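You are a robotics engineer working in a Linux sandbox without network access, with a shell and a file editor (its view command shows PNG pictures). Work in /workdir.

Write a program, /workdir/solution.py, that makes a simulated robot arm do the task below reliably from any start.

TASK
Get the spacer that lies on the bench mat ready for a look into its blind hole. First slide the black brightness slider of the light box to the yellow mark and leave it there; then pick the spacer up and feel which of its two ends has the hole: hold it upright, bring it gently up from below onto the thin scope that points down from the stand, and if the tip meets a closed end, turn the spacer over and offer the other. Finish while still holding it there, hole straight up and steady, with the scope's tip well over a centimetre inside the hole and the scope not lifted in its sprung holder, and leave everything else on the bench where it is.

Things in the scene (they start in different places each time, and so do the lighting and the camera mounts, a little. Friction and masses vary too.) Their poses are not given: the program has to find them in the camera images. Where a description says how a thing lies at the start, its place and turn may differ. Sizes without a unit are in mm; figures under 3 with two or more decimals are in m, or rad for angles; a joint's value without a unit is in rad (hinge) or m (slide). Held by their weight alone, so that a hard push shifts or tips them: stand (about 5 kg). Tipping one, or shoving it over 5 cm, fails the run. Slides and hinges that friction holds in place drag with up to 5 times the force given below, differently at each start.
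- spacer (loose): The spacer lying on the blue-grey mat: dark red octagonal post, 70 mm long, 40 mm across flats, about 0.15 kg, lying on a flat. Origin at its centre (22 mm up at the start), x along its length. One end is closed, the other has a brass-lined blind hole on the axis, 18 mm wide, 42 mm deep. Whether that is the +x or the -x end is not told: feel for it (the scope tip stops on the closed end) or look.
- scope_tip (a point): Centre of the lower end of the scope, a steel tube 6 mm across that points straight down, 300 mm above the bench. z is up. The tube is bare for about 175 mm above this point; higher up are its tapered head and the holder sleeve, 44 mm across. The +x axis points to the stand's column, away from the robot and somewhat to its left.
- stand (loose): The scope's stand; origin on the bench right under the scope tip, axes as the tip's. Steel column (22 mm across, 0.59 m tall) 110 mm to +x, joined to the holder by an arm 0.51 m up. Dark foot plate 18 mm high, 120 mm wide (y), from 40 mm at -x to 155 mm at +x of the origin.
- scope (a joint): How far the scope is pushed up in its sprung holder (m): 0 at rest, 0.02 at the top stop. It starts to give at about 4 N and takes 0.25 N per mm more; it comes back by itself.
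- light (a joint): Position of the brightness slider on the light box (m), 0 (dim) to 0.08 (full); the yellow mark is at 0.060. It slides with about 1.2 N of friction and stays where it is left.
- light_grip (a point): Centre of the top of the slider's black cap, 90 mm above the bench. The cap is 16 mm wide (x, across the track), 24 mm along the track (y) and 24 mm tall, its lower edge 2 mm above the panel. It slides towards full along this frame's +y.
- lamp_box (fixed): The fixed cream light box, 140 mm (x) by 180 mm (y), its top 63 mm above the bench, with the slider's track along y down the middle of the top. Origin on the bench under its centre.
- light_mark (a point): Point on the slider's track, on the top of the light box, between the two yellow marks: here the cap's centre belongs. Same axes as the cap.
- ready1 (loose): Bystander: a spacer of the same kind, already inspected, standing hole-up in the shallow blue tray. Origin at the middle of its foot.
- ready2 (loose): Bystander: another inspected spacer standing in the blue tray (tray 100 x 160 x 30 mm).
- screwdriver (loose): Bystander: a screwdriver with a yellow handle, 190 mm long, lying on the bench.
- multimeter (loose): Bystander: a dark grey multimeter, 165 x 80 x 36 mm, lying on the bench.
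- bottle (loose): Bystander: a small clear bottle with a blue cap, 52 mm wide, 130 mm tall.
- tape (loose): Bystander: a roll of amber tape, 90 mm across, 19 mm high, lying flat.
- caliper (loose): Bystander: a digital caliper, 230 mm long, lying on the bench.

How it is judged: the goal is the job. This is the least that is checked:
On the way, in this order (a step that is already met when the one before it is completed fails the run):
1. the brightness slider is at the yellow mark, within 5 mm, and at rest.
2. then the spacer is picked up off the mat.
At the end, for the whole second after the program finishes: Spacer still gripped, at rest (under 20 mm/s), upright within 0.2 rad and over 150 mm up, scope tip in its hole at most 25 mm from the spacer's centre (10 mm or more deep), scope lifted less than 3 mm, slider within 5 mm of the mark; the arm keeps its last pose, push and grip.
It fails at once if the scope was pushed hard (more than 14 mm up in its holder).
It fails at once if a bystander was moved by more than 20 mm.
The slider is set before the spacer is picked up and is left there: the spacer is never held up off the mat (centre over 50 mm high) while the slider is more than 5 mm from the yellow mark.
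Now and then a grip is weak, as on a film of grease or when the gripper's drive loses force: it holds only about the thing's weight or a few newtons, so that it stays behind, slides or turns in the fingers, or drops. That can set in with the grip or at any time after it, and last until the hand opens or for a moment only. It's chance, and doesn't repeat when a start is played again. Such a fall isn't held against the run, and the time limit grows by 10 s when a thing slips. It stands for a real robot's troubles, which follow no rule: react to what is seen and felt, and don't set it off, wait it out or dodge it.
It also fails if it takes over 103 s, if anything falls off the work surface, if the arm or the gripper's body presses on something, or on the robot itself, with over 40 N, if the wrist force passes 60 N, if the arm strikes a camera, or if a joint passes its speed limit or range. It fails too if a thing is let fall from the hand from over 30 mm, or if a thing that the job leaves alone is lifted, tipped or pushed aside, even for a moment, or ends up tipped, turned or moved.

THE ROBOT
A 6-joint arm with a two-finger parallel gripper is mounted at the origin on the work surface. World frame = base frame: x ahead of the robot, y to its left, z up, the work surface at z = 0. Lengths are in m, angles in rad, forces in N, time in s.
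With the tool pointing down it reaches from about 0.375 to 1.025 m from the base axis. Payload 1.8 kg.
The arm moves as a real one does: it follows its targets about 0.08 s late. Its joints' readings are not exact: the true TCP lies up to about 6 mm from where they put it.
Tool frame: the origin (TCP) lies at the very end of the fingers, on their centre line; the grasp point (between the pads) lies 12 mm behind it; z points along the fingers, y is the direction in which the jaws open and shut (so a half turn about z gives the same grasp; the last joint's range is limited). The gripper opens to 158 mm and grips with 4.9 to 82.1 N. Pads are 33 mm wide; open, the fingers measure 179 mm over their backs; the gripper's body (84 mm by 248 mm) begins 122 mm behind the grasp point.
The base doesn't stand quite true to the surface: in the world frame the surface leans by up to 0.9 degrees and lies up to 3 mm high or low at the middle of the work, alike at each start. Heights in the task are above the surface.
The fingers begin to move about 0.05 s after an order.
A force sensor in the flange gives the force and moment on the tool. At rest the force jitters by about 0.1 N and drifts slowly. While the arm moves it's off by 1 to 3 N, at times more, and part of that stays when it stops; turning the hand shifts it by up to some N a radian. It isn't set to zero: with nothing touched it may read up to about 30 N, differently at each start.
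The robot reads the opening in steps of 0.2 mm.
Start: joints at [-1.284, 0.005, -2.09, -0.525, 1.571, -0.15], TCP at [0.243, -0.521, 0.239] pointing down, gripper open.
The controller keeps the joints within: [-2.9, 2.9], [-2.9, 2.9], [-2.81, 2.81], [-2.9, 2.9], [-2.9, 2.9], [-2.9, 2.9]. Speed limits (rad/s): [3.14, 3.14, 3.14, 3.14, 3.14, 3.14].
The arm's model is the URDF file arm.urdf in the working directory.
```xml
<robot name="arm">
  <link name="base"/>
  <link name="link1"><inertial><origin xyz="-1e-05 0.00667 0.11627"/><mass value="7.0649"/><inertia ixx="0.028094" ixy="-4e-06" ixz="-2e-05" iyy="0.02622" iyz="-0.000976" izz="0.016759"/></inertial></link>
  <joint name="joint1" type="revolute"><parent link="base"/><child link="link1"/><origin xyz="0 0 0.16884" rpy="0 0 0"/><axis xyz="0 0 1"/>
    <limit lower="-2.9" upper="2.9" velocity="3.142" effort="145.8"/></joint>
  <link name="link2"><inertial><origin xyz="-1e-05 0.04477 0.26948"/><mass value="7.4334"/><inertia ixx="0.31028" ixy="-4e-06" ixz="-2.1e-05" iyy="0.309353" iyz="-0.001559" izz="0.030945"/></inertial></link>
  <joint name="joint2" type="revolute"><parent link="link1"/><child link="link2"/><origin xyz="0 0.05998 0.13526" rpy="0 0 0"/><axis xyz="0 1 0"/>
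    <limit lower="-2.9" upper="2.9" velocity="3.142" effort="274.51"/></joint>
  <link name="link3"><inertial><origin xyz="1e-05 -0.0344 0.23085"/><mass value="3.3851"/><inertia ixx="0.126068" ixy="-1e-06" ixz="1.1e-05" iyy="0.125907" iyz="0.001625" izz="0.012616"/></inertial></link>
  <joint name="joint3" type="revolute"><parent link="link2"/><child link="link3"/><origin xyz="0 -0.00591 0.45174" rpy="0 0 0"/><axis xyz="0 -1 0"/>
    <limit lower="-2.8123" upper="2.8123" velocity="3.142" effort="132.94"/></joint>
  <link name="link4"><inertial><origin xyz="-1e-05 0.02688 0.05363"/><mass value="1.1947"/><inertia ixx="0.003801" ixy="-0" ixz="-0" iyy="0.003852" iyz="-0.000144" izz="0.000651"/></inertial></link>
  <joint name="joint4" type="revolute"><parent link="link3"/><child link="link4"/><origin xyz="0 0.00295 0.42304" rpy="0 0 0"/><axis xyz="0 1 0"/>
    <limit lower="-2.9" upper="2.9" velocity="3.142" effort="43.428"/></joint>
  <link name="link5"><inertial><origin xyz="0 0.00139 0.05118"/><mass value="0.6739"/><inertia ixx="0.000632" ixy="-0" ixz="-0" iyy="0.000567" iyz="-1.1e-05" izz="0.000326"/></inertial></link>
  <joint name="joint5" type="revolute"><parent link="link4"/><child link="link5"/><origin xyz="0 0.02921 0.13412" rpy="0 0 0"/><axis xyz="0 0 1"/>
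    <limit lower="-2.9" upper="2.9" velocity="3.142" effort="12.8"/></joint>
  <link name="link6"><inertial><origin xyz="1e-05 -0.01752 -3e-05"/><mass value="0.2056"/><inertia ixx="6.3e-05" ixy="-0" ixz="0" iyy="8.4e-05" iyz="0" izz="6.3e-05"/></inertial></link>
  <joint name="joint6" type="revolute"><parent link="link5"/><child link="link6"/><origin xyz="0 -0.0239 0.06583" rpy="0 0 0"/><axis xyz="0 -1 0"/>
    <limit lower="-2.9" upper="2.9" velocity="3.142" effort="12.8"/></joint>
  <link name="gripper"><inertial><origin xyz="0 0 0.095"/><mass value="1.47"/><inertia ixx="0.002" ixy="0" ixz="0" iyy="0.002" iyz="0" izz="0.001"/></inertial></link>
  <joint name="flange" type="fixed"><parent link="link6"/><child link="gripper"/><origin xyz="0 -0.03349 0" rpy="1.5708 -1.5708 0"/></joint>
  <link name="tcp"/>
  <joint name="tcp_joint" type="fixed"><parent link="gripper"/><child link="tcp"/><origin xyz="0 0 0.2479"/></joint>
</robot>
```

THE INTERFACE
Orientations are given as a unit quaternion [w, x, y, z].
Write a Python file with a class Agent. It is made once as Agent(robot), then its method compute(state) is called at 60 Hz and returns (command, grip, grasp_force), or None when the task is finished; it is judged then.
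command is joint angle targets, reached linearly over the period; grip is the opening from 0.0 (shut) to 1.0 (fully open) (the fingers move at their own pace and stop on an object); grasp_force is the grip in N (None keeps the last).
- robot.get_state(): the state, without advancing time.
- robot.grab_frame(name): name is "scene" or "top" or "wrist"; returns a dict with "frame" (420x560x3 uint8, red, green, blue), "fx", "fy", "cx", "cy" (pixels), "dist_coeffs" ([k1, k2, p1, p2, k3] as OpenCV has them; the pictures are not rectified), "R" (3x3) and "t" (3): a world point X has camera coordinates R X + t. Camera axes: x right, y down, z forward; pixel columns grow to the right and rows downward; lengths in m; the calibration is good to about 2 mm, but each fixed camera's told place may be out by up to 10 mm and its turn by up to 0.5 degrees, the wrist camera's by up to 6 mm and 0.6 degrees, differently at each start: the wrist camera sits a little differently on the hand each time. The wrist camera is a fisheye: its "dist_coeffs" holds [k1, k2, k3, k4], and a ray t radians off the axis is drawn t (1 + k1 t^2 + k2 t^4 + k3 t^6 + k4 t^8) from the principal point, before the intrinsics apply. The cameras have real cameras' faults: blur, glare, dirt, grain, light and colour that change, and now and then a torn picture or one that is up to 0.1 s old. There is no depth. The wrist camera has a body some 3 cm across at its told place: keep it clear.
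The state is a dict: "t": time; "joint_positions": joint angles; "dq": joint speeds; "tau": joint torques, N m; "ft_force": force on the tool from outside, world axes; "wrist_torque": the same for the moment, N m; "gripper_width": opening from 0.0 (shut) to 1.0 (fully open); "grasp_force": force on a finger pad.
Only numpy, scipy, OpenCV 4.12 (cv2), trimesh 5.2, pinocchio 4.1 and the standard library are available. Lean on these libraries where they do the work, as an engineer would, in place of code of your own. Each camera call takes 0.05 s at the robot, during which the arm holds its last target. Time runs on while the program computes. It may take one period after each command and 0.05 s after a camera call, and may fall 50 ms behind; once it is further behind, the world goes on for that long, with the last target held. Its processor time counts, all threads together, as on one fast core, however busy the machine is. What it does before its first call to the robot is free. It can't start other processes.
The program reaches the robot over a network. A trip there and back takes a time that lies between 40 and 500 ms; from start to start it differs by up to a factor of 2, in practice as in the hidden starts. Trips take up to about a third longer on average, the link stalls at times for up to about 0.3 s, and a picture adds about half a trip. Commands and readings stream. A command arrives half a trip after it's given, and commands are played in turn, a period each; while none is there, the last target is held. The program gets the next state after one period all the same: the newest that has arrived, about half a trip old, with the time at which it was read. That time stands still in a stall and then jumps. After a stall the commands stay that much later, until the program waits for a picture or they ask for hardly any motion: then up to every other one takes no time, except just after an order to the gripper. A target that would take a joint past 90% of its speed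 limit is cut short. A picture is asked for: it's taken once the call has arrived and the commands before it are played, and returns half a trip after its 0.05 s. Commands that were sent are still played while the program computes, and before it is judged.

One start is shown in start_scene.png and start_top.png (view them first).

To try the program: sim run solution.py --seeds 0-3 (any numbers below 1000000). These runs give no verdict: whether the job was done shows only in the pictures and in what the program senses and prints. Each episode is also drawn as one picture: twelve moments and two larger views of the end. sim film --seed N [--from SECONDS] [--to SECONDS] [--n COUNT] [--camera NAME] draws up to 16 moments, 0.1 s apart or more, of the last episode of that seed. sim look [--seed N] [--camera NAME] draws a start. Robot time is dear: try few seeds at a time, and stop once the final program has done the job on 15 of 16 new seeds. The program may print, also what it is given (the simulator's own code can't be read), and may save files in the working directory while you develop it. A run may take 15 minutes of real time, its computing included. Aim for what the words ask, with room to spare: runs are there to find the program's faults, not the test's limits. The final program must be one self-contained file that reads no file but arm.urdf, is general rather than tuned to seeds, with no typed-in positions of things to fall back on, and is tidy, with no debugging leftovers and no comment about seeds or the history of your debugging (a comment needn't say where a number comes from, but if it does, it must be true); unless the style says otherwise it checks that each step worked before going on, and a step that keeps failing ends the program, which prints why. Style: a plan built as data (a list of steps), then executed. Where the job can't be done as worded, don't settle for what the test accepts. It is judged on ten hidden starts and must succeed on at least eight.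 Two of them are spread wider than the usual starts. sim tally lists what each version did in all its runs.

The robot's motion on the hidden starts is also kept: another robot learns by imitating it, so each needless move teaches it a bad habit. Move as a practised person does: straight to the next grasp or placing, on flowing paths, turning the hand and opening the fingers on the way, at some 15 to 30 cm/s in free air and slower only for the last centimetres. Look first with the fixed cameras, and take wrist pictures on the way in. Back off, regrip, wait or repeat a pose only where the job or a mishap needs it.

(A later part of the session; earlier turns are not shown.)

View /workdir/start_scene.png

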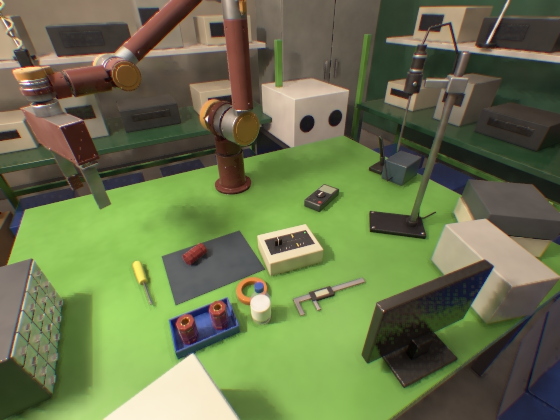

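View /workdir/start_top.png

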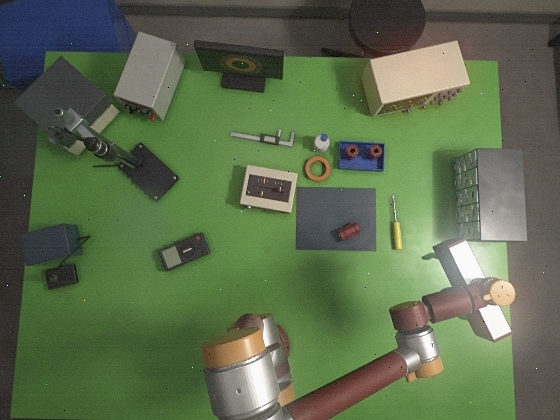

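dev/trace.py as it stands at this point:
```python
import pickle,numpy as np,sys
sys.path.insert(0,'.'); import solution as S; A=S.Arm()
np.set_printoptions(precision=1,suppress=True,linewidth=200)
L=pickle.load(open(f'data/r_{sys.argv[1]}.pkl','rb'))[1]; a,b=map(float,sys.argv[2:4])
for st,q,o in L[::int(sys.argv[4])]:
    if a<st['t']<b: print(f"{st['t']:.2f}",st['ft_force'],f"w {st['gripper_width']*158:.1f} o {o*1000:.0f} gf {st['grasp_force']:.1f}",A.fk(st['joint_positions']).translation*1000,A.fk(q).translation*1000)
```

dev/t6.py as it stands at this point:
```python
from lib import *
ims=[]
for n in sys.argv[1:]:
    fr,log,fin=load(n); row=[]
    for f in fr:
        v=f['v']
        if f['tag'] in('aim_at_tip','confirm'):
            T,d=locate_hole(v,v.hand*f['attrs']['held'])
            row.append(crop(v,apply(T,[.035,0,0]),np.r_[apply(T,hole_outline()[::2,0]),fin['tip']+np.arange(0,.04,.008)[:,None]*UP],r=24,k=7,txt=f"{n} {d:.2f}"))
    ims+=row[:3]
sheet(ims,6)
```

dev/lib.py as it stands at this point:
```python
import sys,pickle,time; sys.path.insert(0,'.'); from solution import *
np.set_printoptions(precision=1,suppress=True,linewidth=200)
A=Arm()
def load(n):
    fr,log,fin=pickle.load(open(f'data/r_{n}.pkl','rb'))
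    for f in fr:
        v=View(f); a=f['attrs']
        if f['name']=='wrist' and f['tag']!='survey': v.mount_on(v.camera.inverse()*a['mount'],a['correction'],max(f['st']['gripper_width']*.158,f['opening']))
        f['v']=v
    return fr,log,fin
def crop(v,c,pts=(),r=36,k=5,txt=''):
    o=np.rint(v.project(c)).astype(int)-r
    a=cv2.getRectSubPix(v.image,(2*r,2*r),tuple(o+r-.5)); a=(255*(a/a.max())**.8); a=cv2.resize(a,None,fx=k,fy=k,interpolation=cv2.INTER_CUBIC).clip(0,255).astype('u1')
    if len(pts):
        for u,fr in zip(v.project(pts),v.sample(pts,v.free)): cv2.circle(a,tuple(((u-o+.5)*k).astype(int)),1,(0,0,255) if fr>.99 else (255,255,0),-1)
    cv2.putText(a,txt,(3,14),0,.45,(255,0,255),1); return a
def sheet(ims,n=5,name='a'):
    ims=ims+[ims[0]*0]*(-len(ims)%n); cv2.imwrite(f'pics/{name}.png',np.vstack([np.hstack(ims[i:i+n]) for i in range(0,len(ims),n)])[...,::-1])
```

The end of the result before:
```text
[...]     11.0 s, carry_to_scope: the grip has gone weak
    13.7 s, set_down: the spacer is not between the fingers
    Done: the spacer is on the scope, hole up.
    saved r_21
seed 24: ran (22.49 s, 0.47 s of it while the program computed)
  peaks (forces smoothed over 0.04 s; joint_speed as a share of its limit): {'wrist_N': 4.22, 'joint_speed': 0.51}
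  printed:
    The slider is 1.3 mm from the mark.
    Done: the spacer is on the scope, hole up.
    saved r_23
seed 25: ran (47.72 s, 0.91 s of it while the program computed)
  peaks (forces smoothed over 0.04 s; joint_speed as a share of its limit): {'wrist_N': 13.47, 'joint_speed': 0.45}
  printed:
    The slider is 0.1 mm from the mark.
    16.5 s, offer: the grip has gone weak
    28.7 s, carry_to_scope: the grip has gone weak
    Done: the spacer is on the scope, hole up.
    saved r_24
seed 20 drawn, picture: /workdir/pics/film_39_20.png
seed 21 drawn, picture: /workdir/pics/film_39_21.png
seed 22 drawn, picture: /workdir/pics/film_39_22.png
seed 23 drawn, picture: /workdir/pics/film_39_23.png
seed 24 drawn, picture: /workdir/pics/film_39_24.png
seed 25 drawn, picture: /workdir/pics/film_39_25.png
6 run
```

```bash
cd /workdir; python3 dev/trace.py 22 11.3 15.5 8; echo; python3 dev/trace.py 21 10.5 14.3 8; echo; python3 dev/trace.py 24 16 24.5 14; echo; python3 dev/trace.py 24 28 33 10; python3 dev/t6.py 20 2>/dev/null; cat > dev/fin.py <<'E'
from lib import *
ims=[]
for n in sys.argv[1:]:
    fr,log,fin=load(n)
    for tag in('check_slider','confirm'):
        f=[f for f in fr if f['tag']==tag]
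        if f: v=f[-1]['v']; ims.append(crop(v,apply(v.hand,[.012,0,0]),r=34,k=3,txt=f'{n}'))
sheet(ims,8)
E
python3 dev/fin.py 19 20 21 22 23 24 12 13
```

View /workdir/pics/a.png

View /workdir/pics/film_39_25.png

```text
11.38 [-5.8  2.5  0.2] w 45.5 o 6 gf 0.0 [ 426.7 -196.2   24.1] [ 426.4 -196.1   24. ]
11.52 [-5.6  2.8 -0.1] w 39.8 o 0 gf 50.0 [ 426.6 -196.2   24.1] [ 426.4 -196.1   24. ]
11.64 [-5.6  2.4 -0.1] w 39.8 o 0 gf 37.5 [ 426.6 -196.2   24.1] [ 426.5 -196.    24.5]
11.78 [-5.6  2.9  0.2] w 40.0 o 0 gf 10.3 [ 426.5 -196.2   24.1] [ 427.3 -195.    30.7]
11.91 [-5.7  2.6  0.1] w 40.0 o 0 gf 10.3 [ 426.5 -196.2   24.1] [ 427.9 -194.1   35.6]
12.05 [-6.2  2.6 -1.1] w 40.0 o 0 gf 10.3 [ 425.3 -195.7   25.5] [ 427.9 -194.1   35.6]
12.16 [-6.2  2.5 -1.5] w 39.6 o 0 gf 50.0 [ 424.9 -195.3   31.5] [ 427.9 -194.1   35.6]
12.28 [-6.2  2.7 -1.4] w 39.6 o 0 gf 50.0 [ 424.7 -195.2   34.3] [ 427.9 -194.1   35.6]
12.45 [-5.8  2.3 -1.7] w 39.6 o 0 gf 50.0 [ 426.1 -194.9   34.8] [ 427.9 -194.1   35.6]
12.57 [-5.3  2.7 -1.5] w 39.6 o 0 gf 50.0 [ 426.9 -194.4   35. ] [ 428.1 -193.8   35.7]
12.72 [-6.   2.5 -1.9] w 39.6 o 0 gf 50.0 [ 427.5 -194.    35.2] [ 429.8 -189.3   37.2]
12.84 [-5.9  1.6 -1.6] w 39.6 o 0 gf 50.0 [ 428.1 -193.    35.9] [ 432.4 -182.8   39.5]
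12.98 [-5.9  2.1 -1.5] w 39.6 o 0 gf 50.0 [ 430.3 -187.3   38. ] [ 433.1 -180.9   40.1]
13.10 [-5.5  2.9 -1.5] w 39.6 o 0 gf 50.0 [ 433.1 -182.5   40.3] [ 433.1 -180.9   40.1]
13.25 [-6.3  2.  -1.6] w 39.6 o 0 gf 50.0 [ 433.2 -181.    40.4] [ 433.1 -181.    39.9]
13.36 [-5.7  2.2 -2. ] w 39.6 o 0 gf 50.0 [ 433.3 -180.9   40.4] [ 432.8 -181.3   38.8]
13.52 [-5.7  2.  -1.9] w 39.6 o 0 gf 50.0 [ 433.3 -180.8   40.3] [ 432.3 -182.    36.3]
13.65 [-5.6  2.5 -1.3] w 39.6 o 0 gf 50.0 [ 433.5 -180.8   39.4] [ 431.7 -182.8   33.6]
13.76 [-5.4  2.1 -1.9] w 39.6 o 0 gf 50.0 [ 434.6 -181.3   37.5] [ 431.2 -183.4   31.6]
13.90 [-5.3  1.8 -1.4] w 39.6 o 0 gf 50.0 [ 434.5 -182.1   34.4] [ 430.8 -183.9   29.8]
14.03 [-5.2  2.2 -1.7] w 39.6 o 0 gf 50.0 [ 432.5 -182.6   31.5] [ 430.3 -184.6   27.5]
14.17 [-5.7  4.2  8.4] w 39.6 o 0 gf 50.0 [ 432.9 -184.8   30.7] [ 430.1 -184.8   26.6]
14.30 [-8.6  6.  18.6] w 39.6 o 45 gf 50.0 [ 434.4 -187.1   30.7] [ 430.1 -184.8   26.6]
14.44 [-8.3  5.8 18.1] w 39.8 o 58 gf 16.4 [ 434.6 -187.5   30.6] [ 430.1 -184.8   26.6]
14.57 [-6.7  2.3 -0.2] w 48.5 o 62 gf 0.0 [ 431.1 -185.1   27.2] [ 430.1 -184.8   26.6]
14.72 [-6.1  2.5 -0.4] w 60.6 o 77 gf 0.0 [ 431.2 -185.    27.1] [ 430.2 -184.8   26.9]
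14.85 [-5.8  2.7  0.3] w 64.9 o 80 gf 0.0 [ 431.4 -185.2   27.3] [ 430.8 -184.    31.6]
14.97 [-4.9  2.   0.7] w 77.6 o 80 gf 0.0 [ 430.8 -185.1   27. ] [ 432.7 -181.5   46. ]
15.11 [-5.2  3.3 -1.2] w 79.9 o 80 gf 0.0 [ 426.4 -183.1   31.1] [ 435.2 -178.3   64.9]
15.24 [-6.3  3.  -0.9] w 80.1 o 80 gf 0.0 [ 426.5 -181.6   47.1] [ 437.7 -175.    84.1]
15.35 [-6.   2.6 -1. ] w 80.1 o 80 gf 0.0 [ 429.2 -179.7   63.3] [ 440.2 -171.7  103.2]

10.53 [-11.7  -2.3  -0.9] w 39.8 o 8 gf 50.0 [ 431.8 -146.    23.9] [ 431.9 -146.2   24. ]
10.67 [-12.2  -2.4  -0.3] w 39.8 o 0 gf 50.0 [ 431.8 -146.    23.9] [ 431.9 -146.2   24.1]
10.80 [-12.2  -2.4  -0.8] w 40.0 o 0 gf 5.6 [ 431.8 -146.    23.9] [ 431.5 -146.3   29. ]
10.93 [-11.7  -2.2  -3. ] w 40.0 o 0 gf 5.4 [ 431.8 -146.    24.2] [ 430.9 -146.3   36.9]
11.06 [-11.9  -2.1  -1.9] w 40.0 o 0 gf 5.4 [ 432.4 -146.3   31.4] [ 430.8 -146.3   37.9]
11.19 [-11.9  -2.4   0.4] w 38.6 o 0 gf 5.8 [ 433.6 -147.    39.5] [ 430.8 -146.3   37.9]
11.30 [-10.8  -3.7   5. ] w 36.2 o 0 gf 5.5 [ 434.4 -148.3   40.9] [ 430.8 -146.3   37.9]
11.47 [-11.2  -3.5   4.1] w 37.0 o 0 gf 5.5 [ 433.5 -147.7   40.1] [ 430.8 -146.3   37.9]
11.57 [-11.4  -3.7   4.3] w 37.2 o 0 gf 5.4 [ 433.4 -147.7   40. ] [ 430.8 -146.3   37.9]
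11.73 [-11.2  -3.3   4.2] w 37.2 o 0 gf 5.5 [ 433.3 -147.6   39.9] [ 430.8 -146.3   37.9]
11.85 [-11.3  -3.6   4.2] w 37.6 o 0 gf 5.4 [ 432.6 -147.1   39.4] [ 430.8 -146.3   37.9]
12.00 [-11.4  -3.6   4.6] w 37.6 o 0 gf 5.4 [ 432.1 -146.7   39.2] [ 430.8 -146.3   37.9]
12.14 [-11.5  -3.3   4.2] w 37.8 o 0 gf 5.4 [ 431.6 -146.3   38.8] [ 430.  -146.7   38.2]
12.26 [-11.4  -3.1   4.5] w 38.0 o 0 gf 5.4 [ 431.4 -146.    38.7] [ 426.4 -148.6   39.6]
12.40 [-10.7  -3.    3.5] w 38.8 o 0 gf 5.4 [ 427.7 -146.5   37.2] [ 423.4 -150.1   40.8]
12.53 [-11.1  -2.5   3.4] w 37.4 o 0 gf 5.4 [ 424.  -148.1   38.6] [ 423.1 -150.3   40.9]
12.67 [-11.4  -2.8  -1.1] w 35.6 o 0 gf 46.1 [ 421.5 -149.    39.2] [ 423.1 -150.3   40.9]
12.78 [-11.4  -2.4  -2.2] w 35.6 o 0 gf 45.9 [ 421.3 -149.2   39.3] [ 423.1 -150.3   40.9]
12.78 [-11.4  -2.4  -2.2] w 35.6 o 0 gf 45.9 [ 421.3 -149.2   39.3] [ 423.1 -150.3   40.9]
13.07 [-11.4  -2.   -2.7] w 35.6 o 0 gf 45.8 [ 421.4 -149.3   39.6] [ 423.1 -150.3   40.9]
13.19 [-11.8  -1.9  -2.7] w 35.6 o 0 gf 45.8 [ 421.5 -149.3   39.7] [ 423.1 -150.3   40.9]
13.32 [-11.6  -2.   -2.7] w 35.6 o 0 gf 45.8 [ 421.5 -149.4   39.8] [ 423.1 -150.3   40.9]
13.47 [-11.8  -2.1  -2.6] w 35.6 o 0 gf 45.8 [ 421.5 -149.3   39.8] [ 423.1 -150.3   40.9]
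13.60 [-11.5  -2.2  -2.6] w 35.6 o 0 gf 45.8 [ 421.5 -149.4   39.8] [ 423.1 -150.3   40.9]
13.73 [-11.4  -2.1  -2.8] w 35.6 o 43 gf 45.8 [ 421.9 -149.6   40.1] [ 423.1 -150.3   40.9]
13.87 [-11.6  -2.7  -2.5] w 35.6 o 63 gf 45.8 [ 421.9 -149.6   40.2] [ 423.1 -150.3   43.1]
14.00 [-11.4  -2.8  -1.1] w 47.7 o 80 gf 0.0 [ 423.3 -150.4   41.4] [ 423.1 -150.3   54.3]
14.12 [-12.   -2.5  -1.2] w 66.1 o 80 gf 0.0 [ 424.3 -151.2   46.3] [ 423.1 -150.3   73.1]
14.27 [-11.8  -2.5  -2.3] w 79.0 o 80 gf 0.0 [ 423.4 -150.5   60.2] [ 423.1 -150.3   92.9]

16.18 [ 1.2 -3.7 -1.3] w 39.8 o 0 gf 50.0 [630.3 132.9 240. ] [630.5 132.5 241.1]
16.43 [ 1.3 -3.2 -1.8] w 39.8 o 0 gf 50.0 [630.1 132.9 239.9] [630.7 133.8 244.8]
16.67 [ 0.5 -3.  -1.6] w 39.8 o 0 gf 50.0 [630.4 132.7 242.8] [630.8 134.7 247.8]
16.85 [ 1.1 -3.4 -0.6] w 39.8 o 0 gf 50.0 [631.5 134.  248.1] [630.8 134.7 247.4]
17.12 [ 1.  -3.2 -1.4] w 39.8 o 0 gf 50.0 [631.  134.5 247.9] [630.8 135.  237.3]
17.35 [ 1.2 -3.   0.6] w 39.8 o 0 gf 50.0 [632.1 134.6 246.1] [629.7 125.9 223.4]
17.58 [ 1.7 -1.  -1.5] w 39.8 o 0 gf 50.0 [628.8 134.7 226.1] [625.5  94.1 219.4]
17.82 [ 1.8 -2.9 -2.4] w 39.8 o 0 gf 50.0 [624.8 101.9 216.5] [608.4  49.2 211.3]
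18.07 [ 3.  -3.  -1.4] w 39.8 o 0 gf 50.0 [612.2  57.6 211.7] [578.7  -6.4 198.2]
18.30 [ 3.1 -3.5  0.2] w 39.8 o 0 gf 50.0 [584.    2.8 200.3] [548.7 -62.3 185. ]
18.53 [ 1.9 -4.2 -1.5] w 39.8 o 0 gf 50.0 [553.8 -52.7 187.6] [ 518.7 -118.2  171.7]
18.77 [ 3.  -4.  -1.9] w 39.8 o 0 gf 50.0 [ 525.9 -104.5  175.8] [ 488.7 -174.1  158.5]
19.00 [ 1.7 -3.4 -2. ] w 39.8 o 0 gf 50.0 [ 496.  -159.2  162.9] [ 458.8 -229.8  145.2]
19.23 [ 1.3 -4.9 -1.4] w 39.8 o 0 gf 50.0 [ 467.4 -212.5  150.3] [ 438.3 -265.7  124. ]
19.45 [-1.6 -4.9 -1. ] w 39.8 o 0 gf 50.0 [ 442.7 -256.5  135.6] [ 432.2 -271.2   90.8]
19.68 [ 0.4 -3.7 -0.8] w 39.8 o 0 gf 50.0 [ 435.8 -268.5  107.3] [ 426.9 -275.    57.4]
19.90 [ 2.  -3.7 -1.9] w 39.8 o 0 gf 50.0 [ 431.6 -273.    75. ] [ 424.2 -276.9   40.5]
20.17 [ 0.7 -4.3 -1.7] w 39.8 o 0 gf 50.0 [ 426.1 -276.5   45.3] [ 424.2 -277.    40.1]
20.38 [ 0.9 -4.  -1.4] w 39.8 o 0 gf 50.0 [ 425.5 -277.7   42. ] [ 424.2 -277.    40.1]
20.63 [ 1.3 -4.  -1.5] w 39.8 o 0 gf 50.0 [ 424.3 -277.4   40.5] [ 424.  -277.1   39.7]
20.86 [ 1.4 -3.9 -1.1] w 39.8 o 0 gf 50.0 [ 424.1 -277.5   40. ] [ 422.9 -277.9   36. ]
21.09 [ 1.1 -4.4 -1. ] w 39.8 o 0 gf 50.0 [ 423.5 -277.3   36.8] [ 421.5 -278.9   31.2]
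21.32 [ 1.  -4.2 -1.7] w 39.8 o 0 gf 50.0 [ 422.2 -278.1   32.1] [ 420.3 -279.8   27.1]
21.57 [ 1.6 -4.1 -1.8] w 39.8 o 0 gf 50.0 [ 420.6 -279.5   27.6] [ 420. -280.   26.]
21.78 [ 1.3 -4.2 -1.5] w 39.8 o 58 gf 50.0 [ 419.9 -280.    25.9] [ 420. -280.   26.]
22.04 [ 1.3 -4.1 -0.4] w 52.0 o 64 gf 0.0 [ 420.1 -280.5   26.3] [ 420. -280.   26.]
22.24 [ 0.8 -4.4 -0.1] w 61.9 o 80 gf 0.0 [ 420.2 -280.6   26.4] [ 421.1 -279.2   32.3]
22.50 [ 2.1 -3.9 -1.8] w 79.2 o 80 gf 0.0 [ 419.6 -280.2   26.8] [ 426.3 -275.4   62.1]
22.73 [ 1.8 -5.1  1.3] w 80.1 o 80 gf 0.0 [ 419.1 -277.4   50. ] [ 432.3 -271.1   95.8]
22.95 [ 1.  -4.7 -0.5] w 80.1 o 80 gf 0.0 [ 424.8 -274.    81.6] [ 437.8 -267.1  127.4]
23.18 [ 1.5 -4.8 -0.2] w 80.1 o 80 gf 0.0 [ 430.7 -270.   114.8] [ 439.4 -265.9  136.7]
23.43 [ 1.2 -4.   1.5] w 80.1 o 80 gf 0.0 [ 436.  -267.5  134.3] [ 439.4 -265.9  136.8]

28.12 [ 1.9 -4.  -2.5] w 39.8 o 0 gf 50.0 [ 417.2 -280.7   24.3] [ 425.1 -276.    66.3]
28.27 [-0.4 -3.4 -3. ] w 39.8 o 0 gf 50.0 [ 413.4 -277.9   36. ] [ 430.9 -271.9   98.9]
28.43 [-0.3 -5.9 -2.8] w 39.8 o 0 gf 28.2 [ 418.8 -277.    63.5] [ 437.8 -261.6  128.1]
28.62 [-0.1 -4.6 -0.7] w 39.6 o 0 gf 50.0 [ 425.6 -272.5  100.8] [ 445.7 -238.9  141.5]
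28.78 [ 0.2 -4.6 -0.3] w 39.6 o 0 gf 50.0 [ 433.6 -258.3  127.5] [ 447.  -234.6  143. ]
28.93 [ 1.  -4.2 -0.4] w 39.6 o 0 gf 50.0 [ 441.5 -241.2  139. ] [ 447.  -234.6  143. ]
29.10 [ 1.2 -3.9 -2.2] w 39.6 o 0 gf 50.0 [ 442.  -236.   139.2] [ 447.  -234.6  143. ]
29.28 [ 0.8 -4.2 -1.9] w 39.6 o 0 gf 50.0 [ 445.  -235.3  141.2] [ 447.  -234.6  143. ]
29.45 [ 1.  -4.2 -1.7] w 39.6 o 0 gf 50.0 [ 446.4 -234.8  142.4] [ 447.  -234.8  142.6]
29.62 [ 0.7 -4.5 -1.7] w 39.6 o 0 gf 50.0 [ 446.9 -234.6  142.8] [ 445.1 -238.2  134.3]
29.77 [ 0.7 -4.7 -1.4] w 39.6 o 0 gf 50.0 [ 446.8 -234.5  142.7] [ 440.6 -246.6  113.9]
29.94 [ 1.8 -5.2  0.8] w 39.6 o 0 gf 50.0 [ 450.1 -239.9  137.9] [ 435.6 -255.8   91.5]
30.12 [ 0.7 -4.7 -1.7] w 39.6 o 0 gf 50.0 [ 444.1 -245.8  113.6] [ 430.6 -265.    69.2]
30.27 [ 1.6 -4.3 -0.5] w 39.6 o 0 gf 50.0 [ 440.4 -254.1   93.4] [ 426.1 -273.4   48.8]
30.42 [ 0.7 -3.2 -1.3] w 39.6 o 0 gf 50.0 [ 436.5 -262.5   73.1] [ 424.2 -276.8   40.5]
30.62 [ 0.  -3.9 -2.1] w 39.6 o 0 gf 50.0 [ 430.6 -271.8   48.1] [ 424.2 -277.    40.1]
30.78 [ 1.4 -4.1 -2.2] w 39.6 o 0 gf 50.0 [ 428.6 -275.1   42.4] [ 424.2 -277.    40.1]
30.96 [ 1.2 -4.6 -1.5] w 39.6 o 0 gf 50.0 [ 426.7 -276.5   41.7] [ 424.2 -277.    40.1]
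31.11 [ 0.6 -3.4 -1.4] w 39.6 o 0 gf 50.0 [ 425.1 -276.9   40.8] [ 424.2 -277.    40.1]
31.19 [ 0.8 -3.8 -1.4] w 39.6 o 0 gf 50.0 [ 424.7 -277.    40.5] [ 423.8 -277.2   39. ]
31.45 [ 0.6 -3.8 -1.3] w 39.6 o 0 gf 50.0 [ 424.2 -277.1   40.1] [ 422.9 -277.9   36. ]
31.61 [ 1.  -4.  -0.9] w 39.6 o 0 gf 50.0 [ 424.1 -277.4   39.2] [ 422.  -278.6   32.7]
31.78 [ 0.9 -3.3 -1.8] w 39.6 o 0 gf 50.0 [ 422.9 -277.9   35.9] [ 421.4 -279.    30.7]
31.93 [ 0.5 -4.3 -1.6] w 39.6 o 0 gf 50.0 [ 421.9 -278.4   32.8] [ 420.5 -279.6   27.7]
32.12 [ 1.  -4.5 -1. ] w 39.6 o 0 gf 50.0 [ 421.6 -279.1   30.8] [ 420.  -280.    26.1]
32.28 [ 0.9 -2.2  9.2] w 39.6 o 0 gf 50.0 [ 421.9 -282.    29.8] [ 420. -280.   26.]
32.46 [ 0.9 -1.6 13.9] w 39.6 o 50 gf 50.0 [ 422.4 -283.8   29.7] [ 420. -280.   26.]
32.62 [ 2.3 -3.9  0.2] w 42.0 o 62 gf 0.0 [ 422.2 -281.9   27.9] [ 420. -280.   26.]
32.78 [ 1.5 -4.7  1. ] w 56.0 o 72 gf 0.0 [ 420.4 -281.1   26.7] [ 420. -280.   26.]
32.94 [ 1.  -4.8  0.8] w 61.9 o 80 gf 0.0 [ 420.5 -280.7   26.5] [ 420.9 -279.4   31. ]
```

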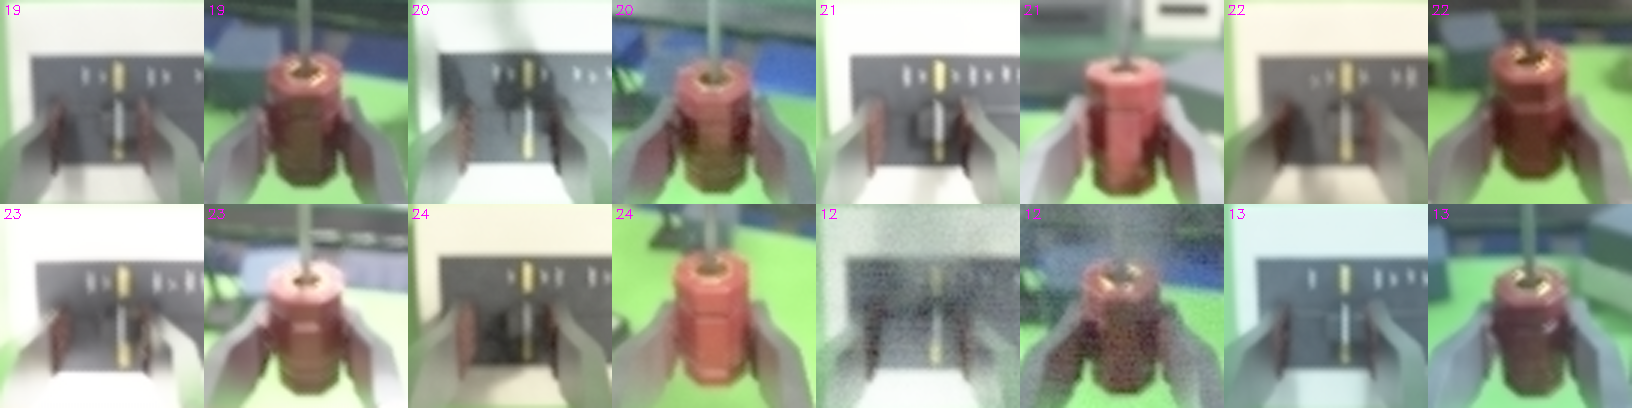

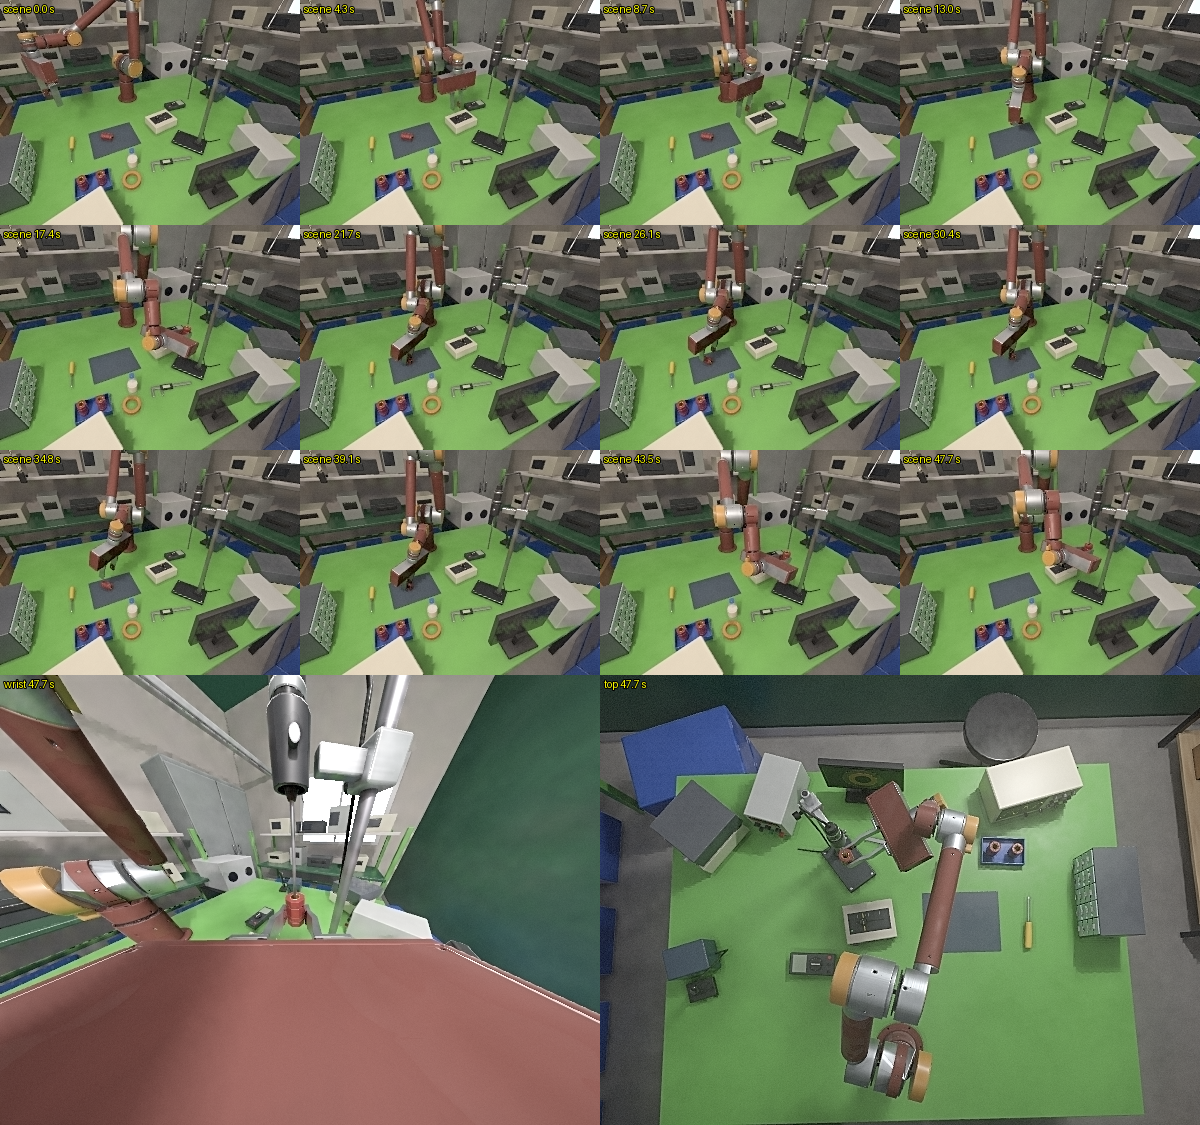

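```bash
cd /workdir; cat > dev/t20.py <<'E'
from lib import *
for n in (21,22,24):
    fr,log,fin=load(n); w=[s['t'] for s,q,o in log if o==0 and .2<s['gripper_width']<.27 and s['grasp_force']<20]
    print(n,[(round(g[0],2),round(g[-1],2)) for g in np.split(w,np.where(np.diff(w)>.2)[0]+1)])
for f in fr[3:]:
    a=f['attrs']; print(f['tag'],f['name'],round(f['st']['t'],1),a['spacer'].translation*1000,np.round(pin.rpy.matrixToRpy(a['spacer'].rotation),2).tolist(),round(a['evidence'],1),f['q'].round(2).tolist(),round(pitch_to_hold(a['held']),2) if 'held' in a else '')
E
python3 dev/t20.py
```

```text
21 [(np.float64(10.72), np.float64(12.57))]
22 [(np.float64(11.42), np.float64(11.42)), (np.float64(11.68), np.float64(12.14))]
24 [(np.float64(16.54), np.float64(16.58)), (np.float64(28.44), np.float64(28.46)), (np.float64(38.58), np.float64(38.58))]
look_at_slider wrist 4.2 [ 420. -280.   22.] [0.0, -0.0, 0.92] 1.0 [-0.05, -0.14, -2.56, -0.85, 1.57, -0.18] 
check_slider wrist 6.7 [ 420. -280.   22.] [0.0, -0.0, 0.92] 1.5 [0.08, 0.12, -2.52, -1.07, 1.57, -0.05] 
lower_onto_spacer wrist 9.7 [ 420. -280.   22.] [0.0, -0.0, 0.92] 4.5 [-0.52, 0.27, -2.38, -1.03, 1.22, -1.43] 
aim_at_tip wrist 14.4 [ 434.6 -283.6   22. ] [0.0, -0.0, 0.97] 8.1 [-0.39, 0.41, -1.69, 0.52, 2.38, -2.75] 0.35
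aim_at_tip wrist 15.8 [ 434.6 -283.6   22. ] [0.0, -0.0, 0.97] 8.1 [-0.28, 0.6, -1.36, 0.66, 2.38, -2.75] 0.35
find_again wrist 23.6 [ 420. -280.   22.] [0.0, -0.0, 0.63] 8.1 [-0.53, 0.15, -2.24, -0.68, 1.25, -1.14] 0.35
find_again top 23.6 [ 420. -280.   22.] [0.0, -0.0, 0.63] 8.1 [-0.53, 0.15, -2.24, -0.68, 1.25, -1.14] 0.35
find_again scene 23.6 [ 420. -280.   22.] [0.0, -0.0, 0.63] 8.1 [-0.53, 0.15, -2.24, -0.68, 1.25, -1.14] 0.35
lower_onto_spacer wrist 25.8 [ 420. -282.   22.] [0.0, -0.0, 0.52] 5.0 [-0.55, 0.28, -2.25, -0.79, 1.26, -1.05] 0.35
find_again wrist 34.3 [ 420. -280.   22.] [0.0, -0.0, 0.63] 8.6 [-0.53, 0.15, -2.24, -0.68, 1.25, -1.14] 0.35
find_again top 34.3 [ 420. -280.   22.] [0.0, -0.0, 0.63] 8.6 [-0.53, 0.15, -2.24, -0.68, 1.25, -1.14] 0.35
find_again scene 34.3 [ 420. -280.   22.] [0.0, -0.0, 0.63] 8.6 [-0.53, 0.15, -2.24, -0.68, 1.25, -1.14] 0.35
lower_onto_spacer wrist 36.5 [ 425. -282.   22.] [0.0, -0.0, 0.52] 4.8 [-0.55, 0.29, -2.24, -0.79, 1.27, -1.04] 0.35
aim_at_tip wrist 41.4 [ 423.1 -281.    22. ] [0.0, -0.0, 0.61] 8.5 [-0.39, 0.41, -1.69, 0.52, 2.38, -2.75] 0.35
aim_at_tip wrist 42.7 [ 423.1 -281.    22. ] [0.0, -0.0, 0.61] 8.5 [-0.27, 0.6, -1.36, 0.66, 2.38, -2.75] 0.35
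confirm wrist 46.0 [ 423.1 -281.    22. ] [0.0, -0.0, 0.61] 8.5 [-0.27, 0.57, -1.29, 0.76, 2.38, -2.75] 0.35
```

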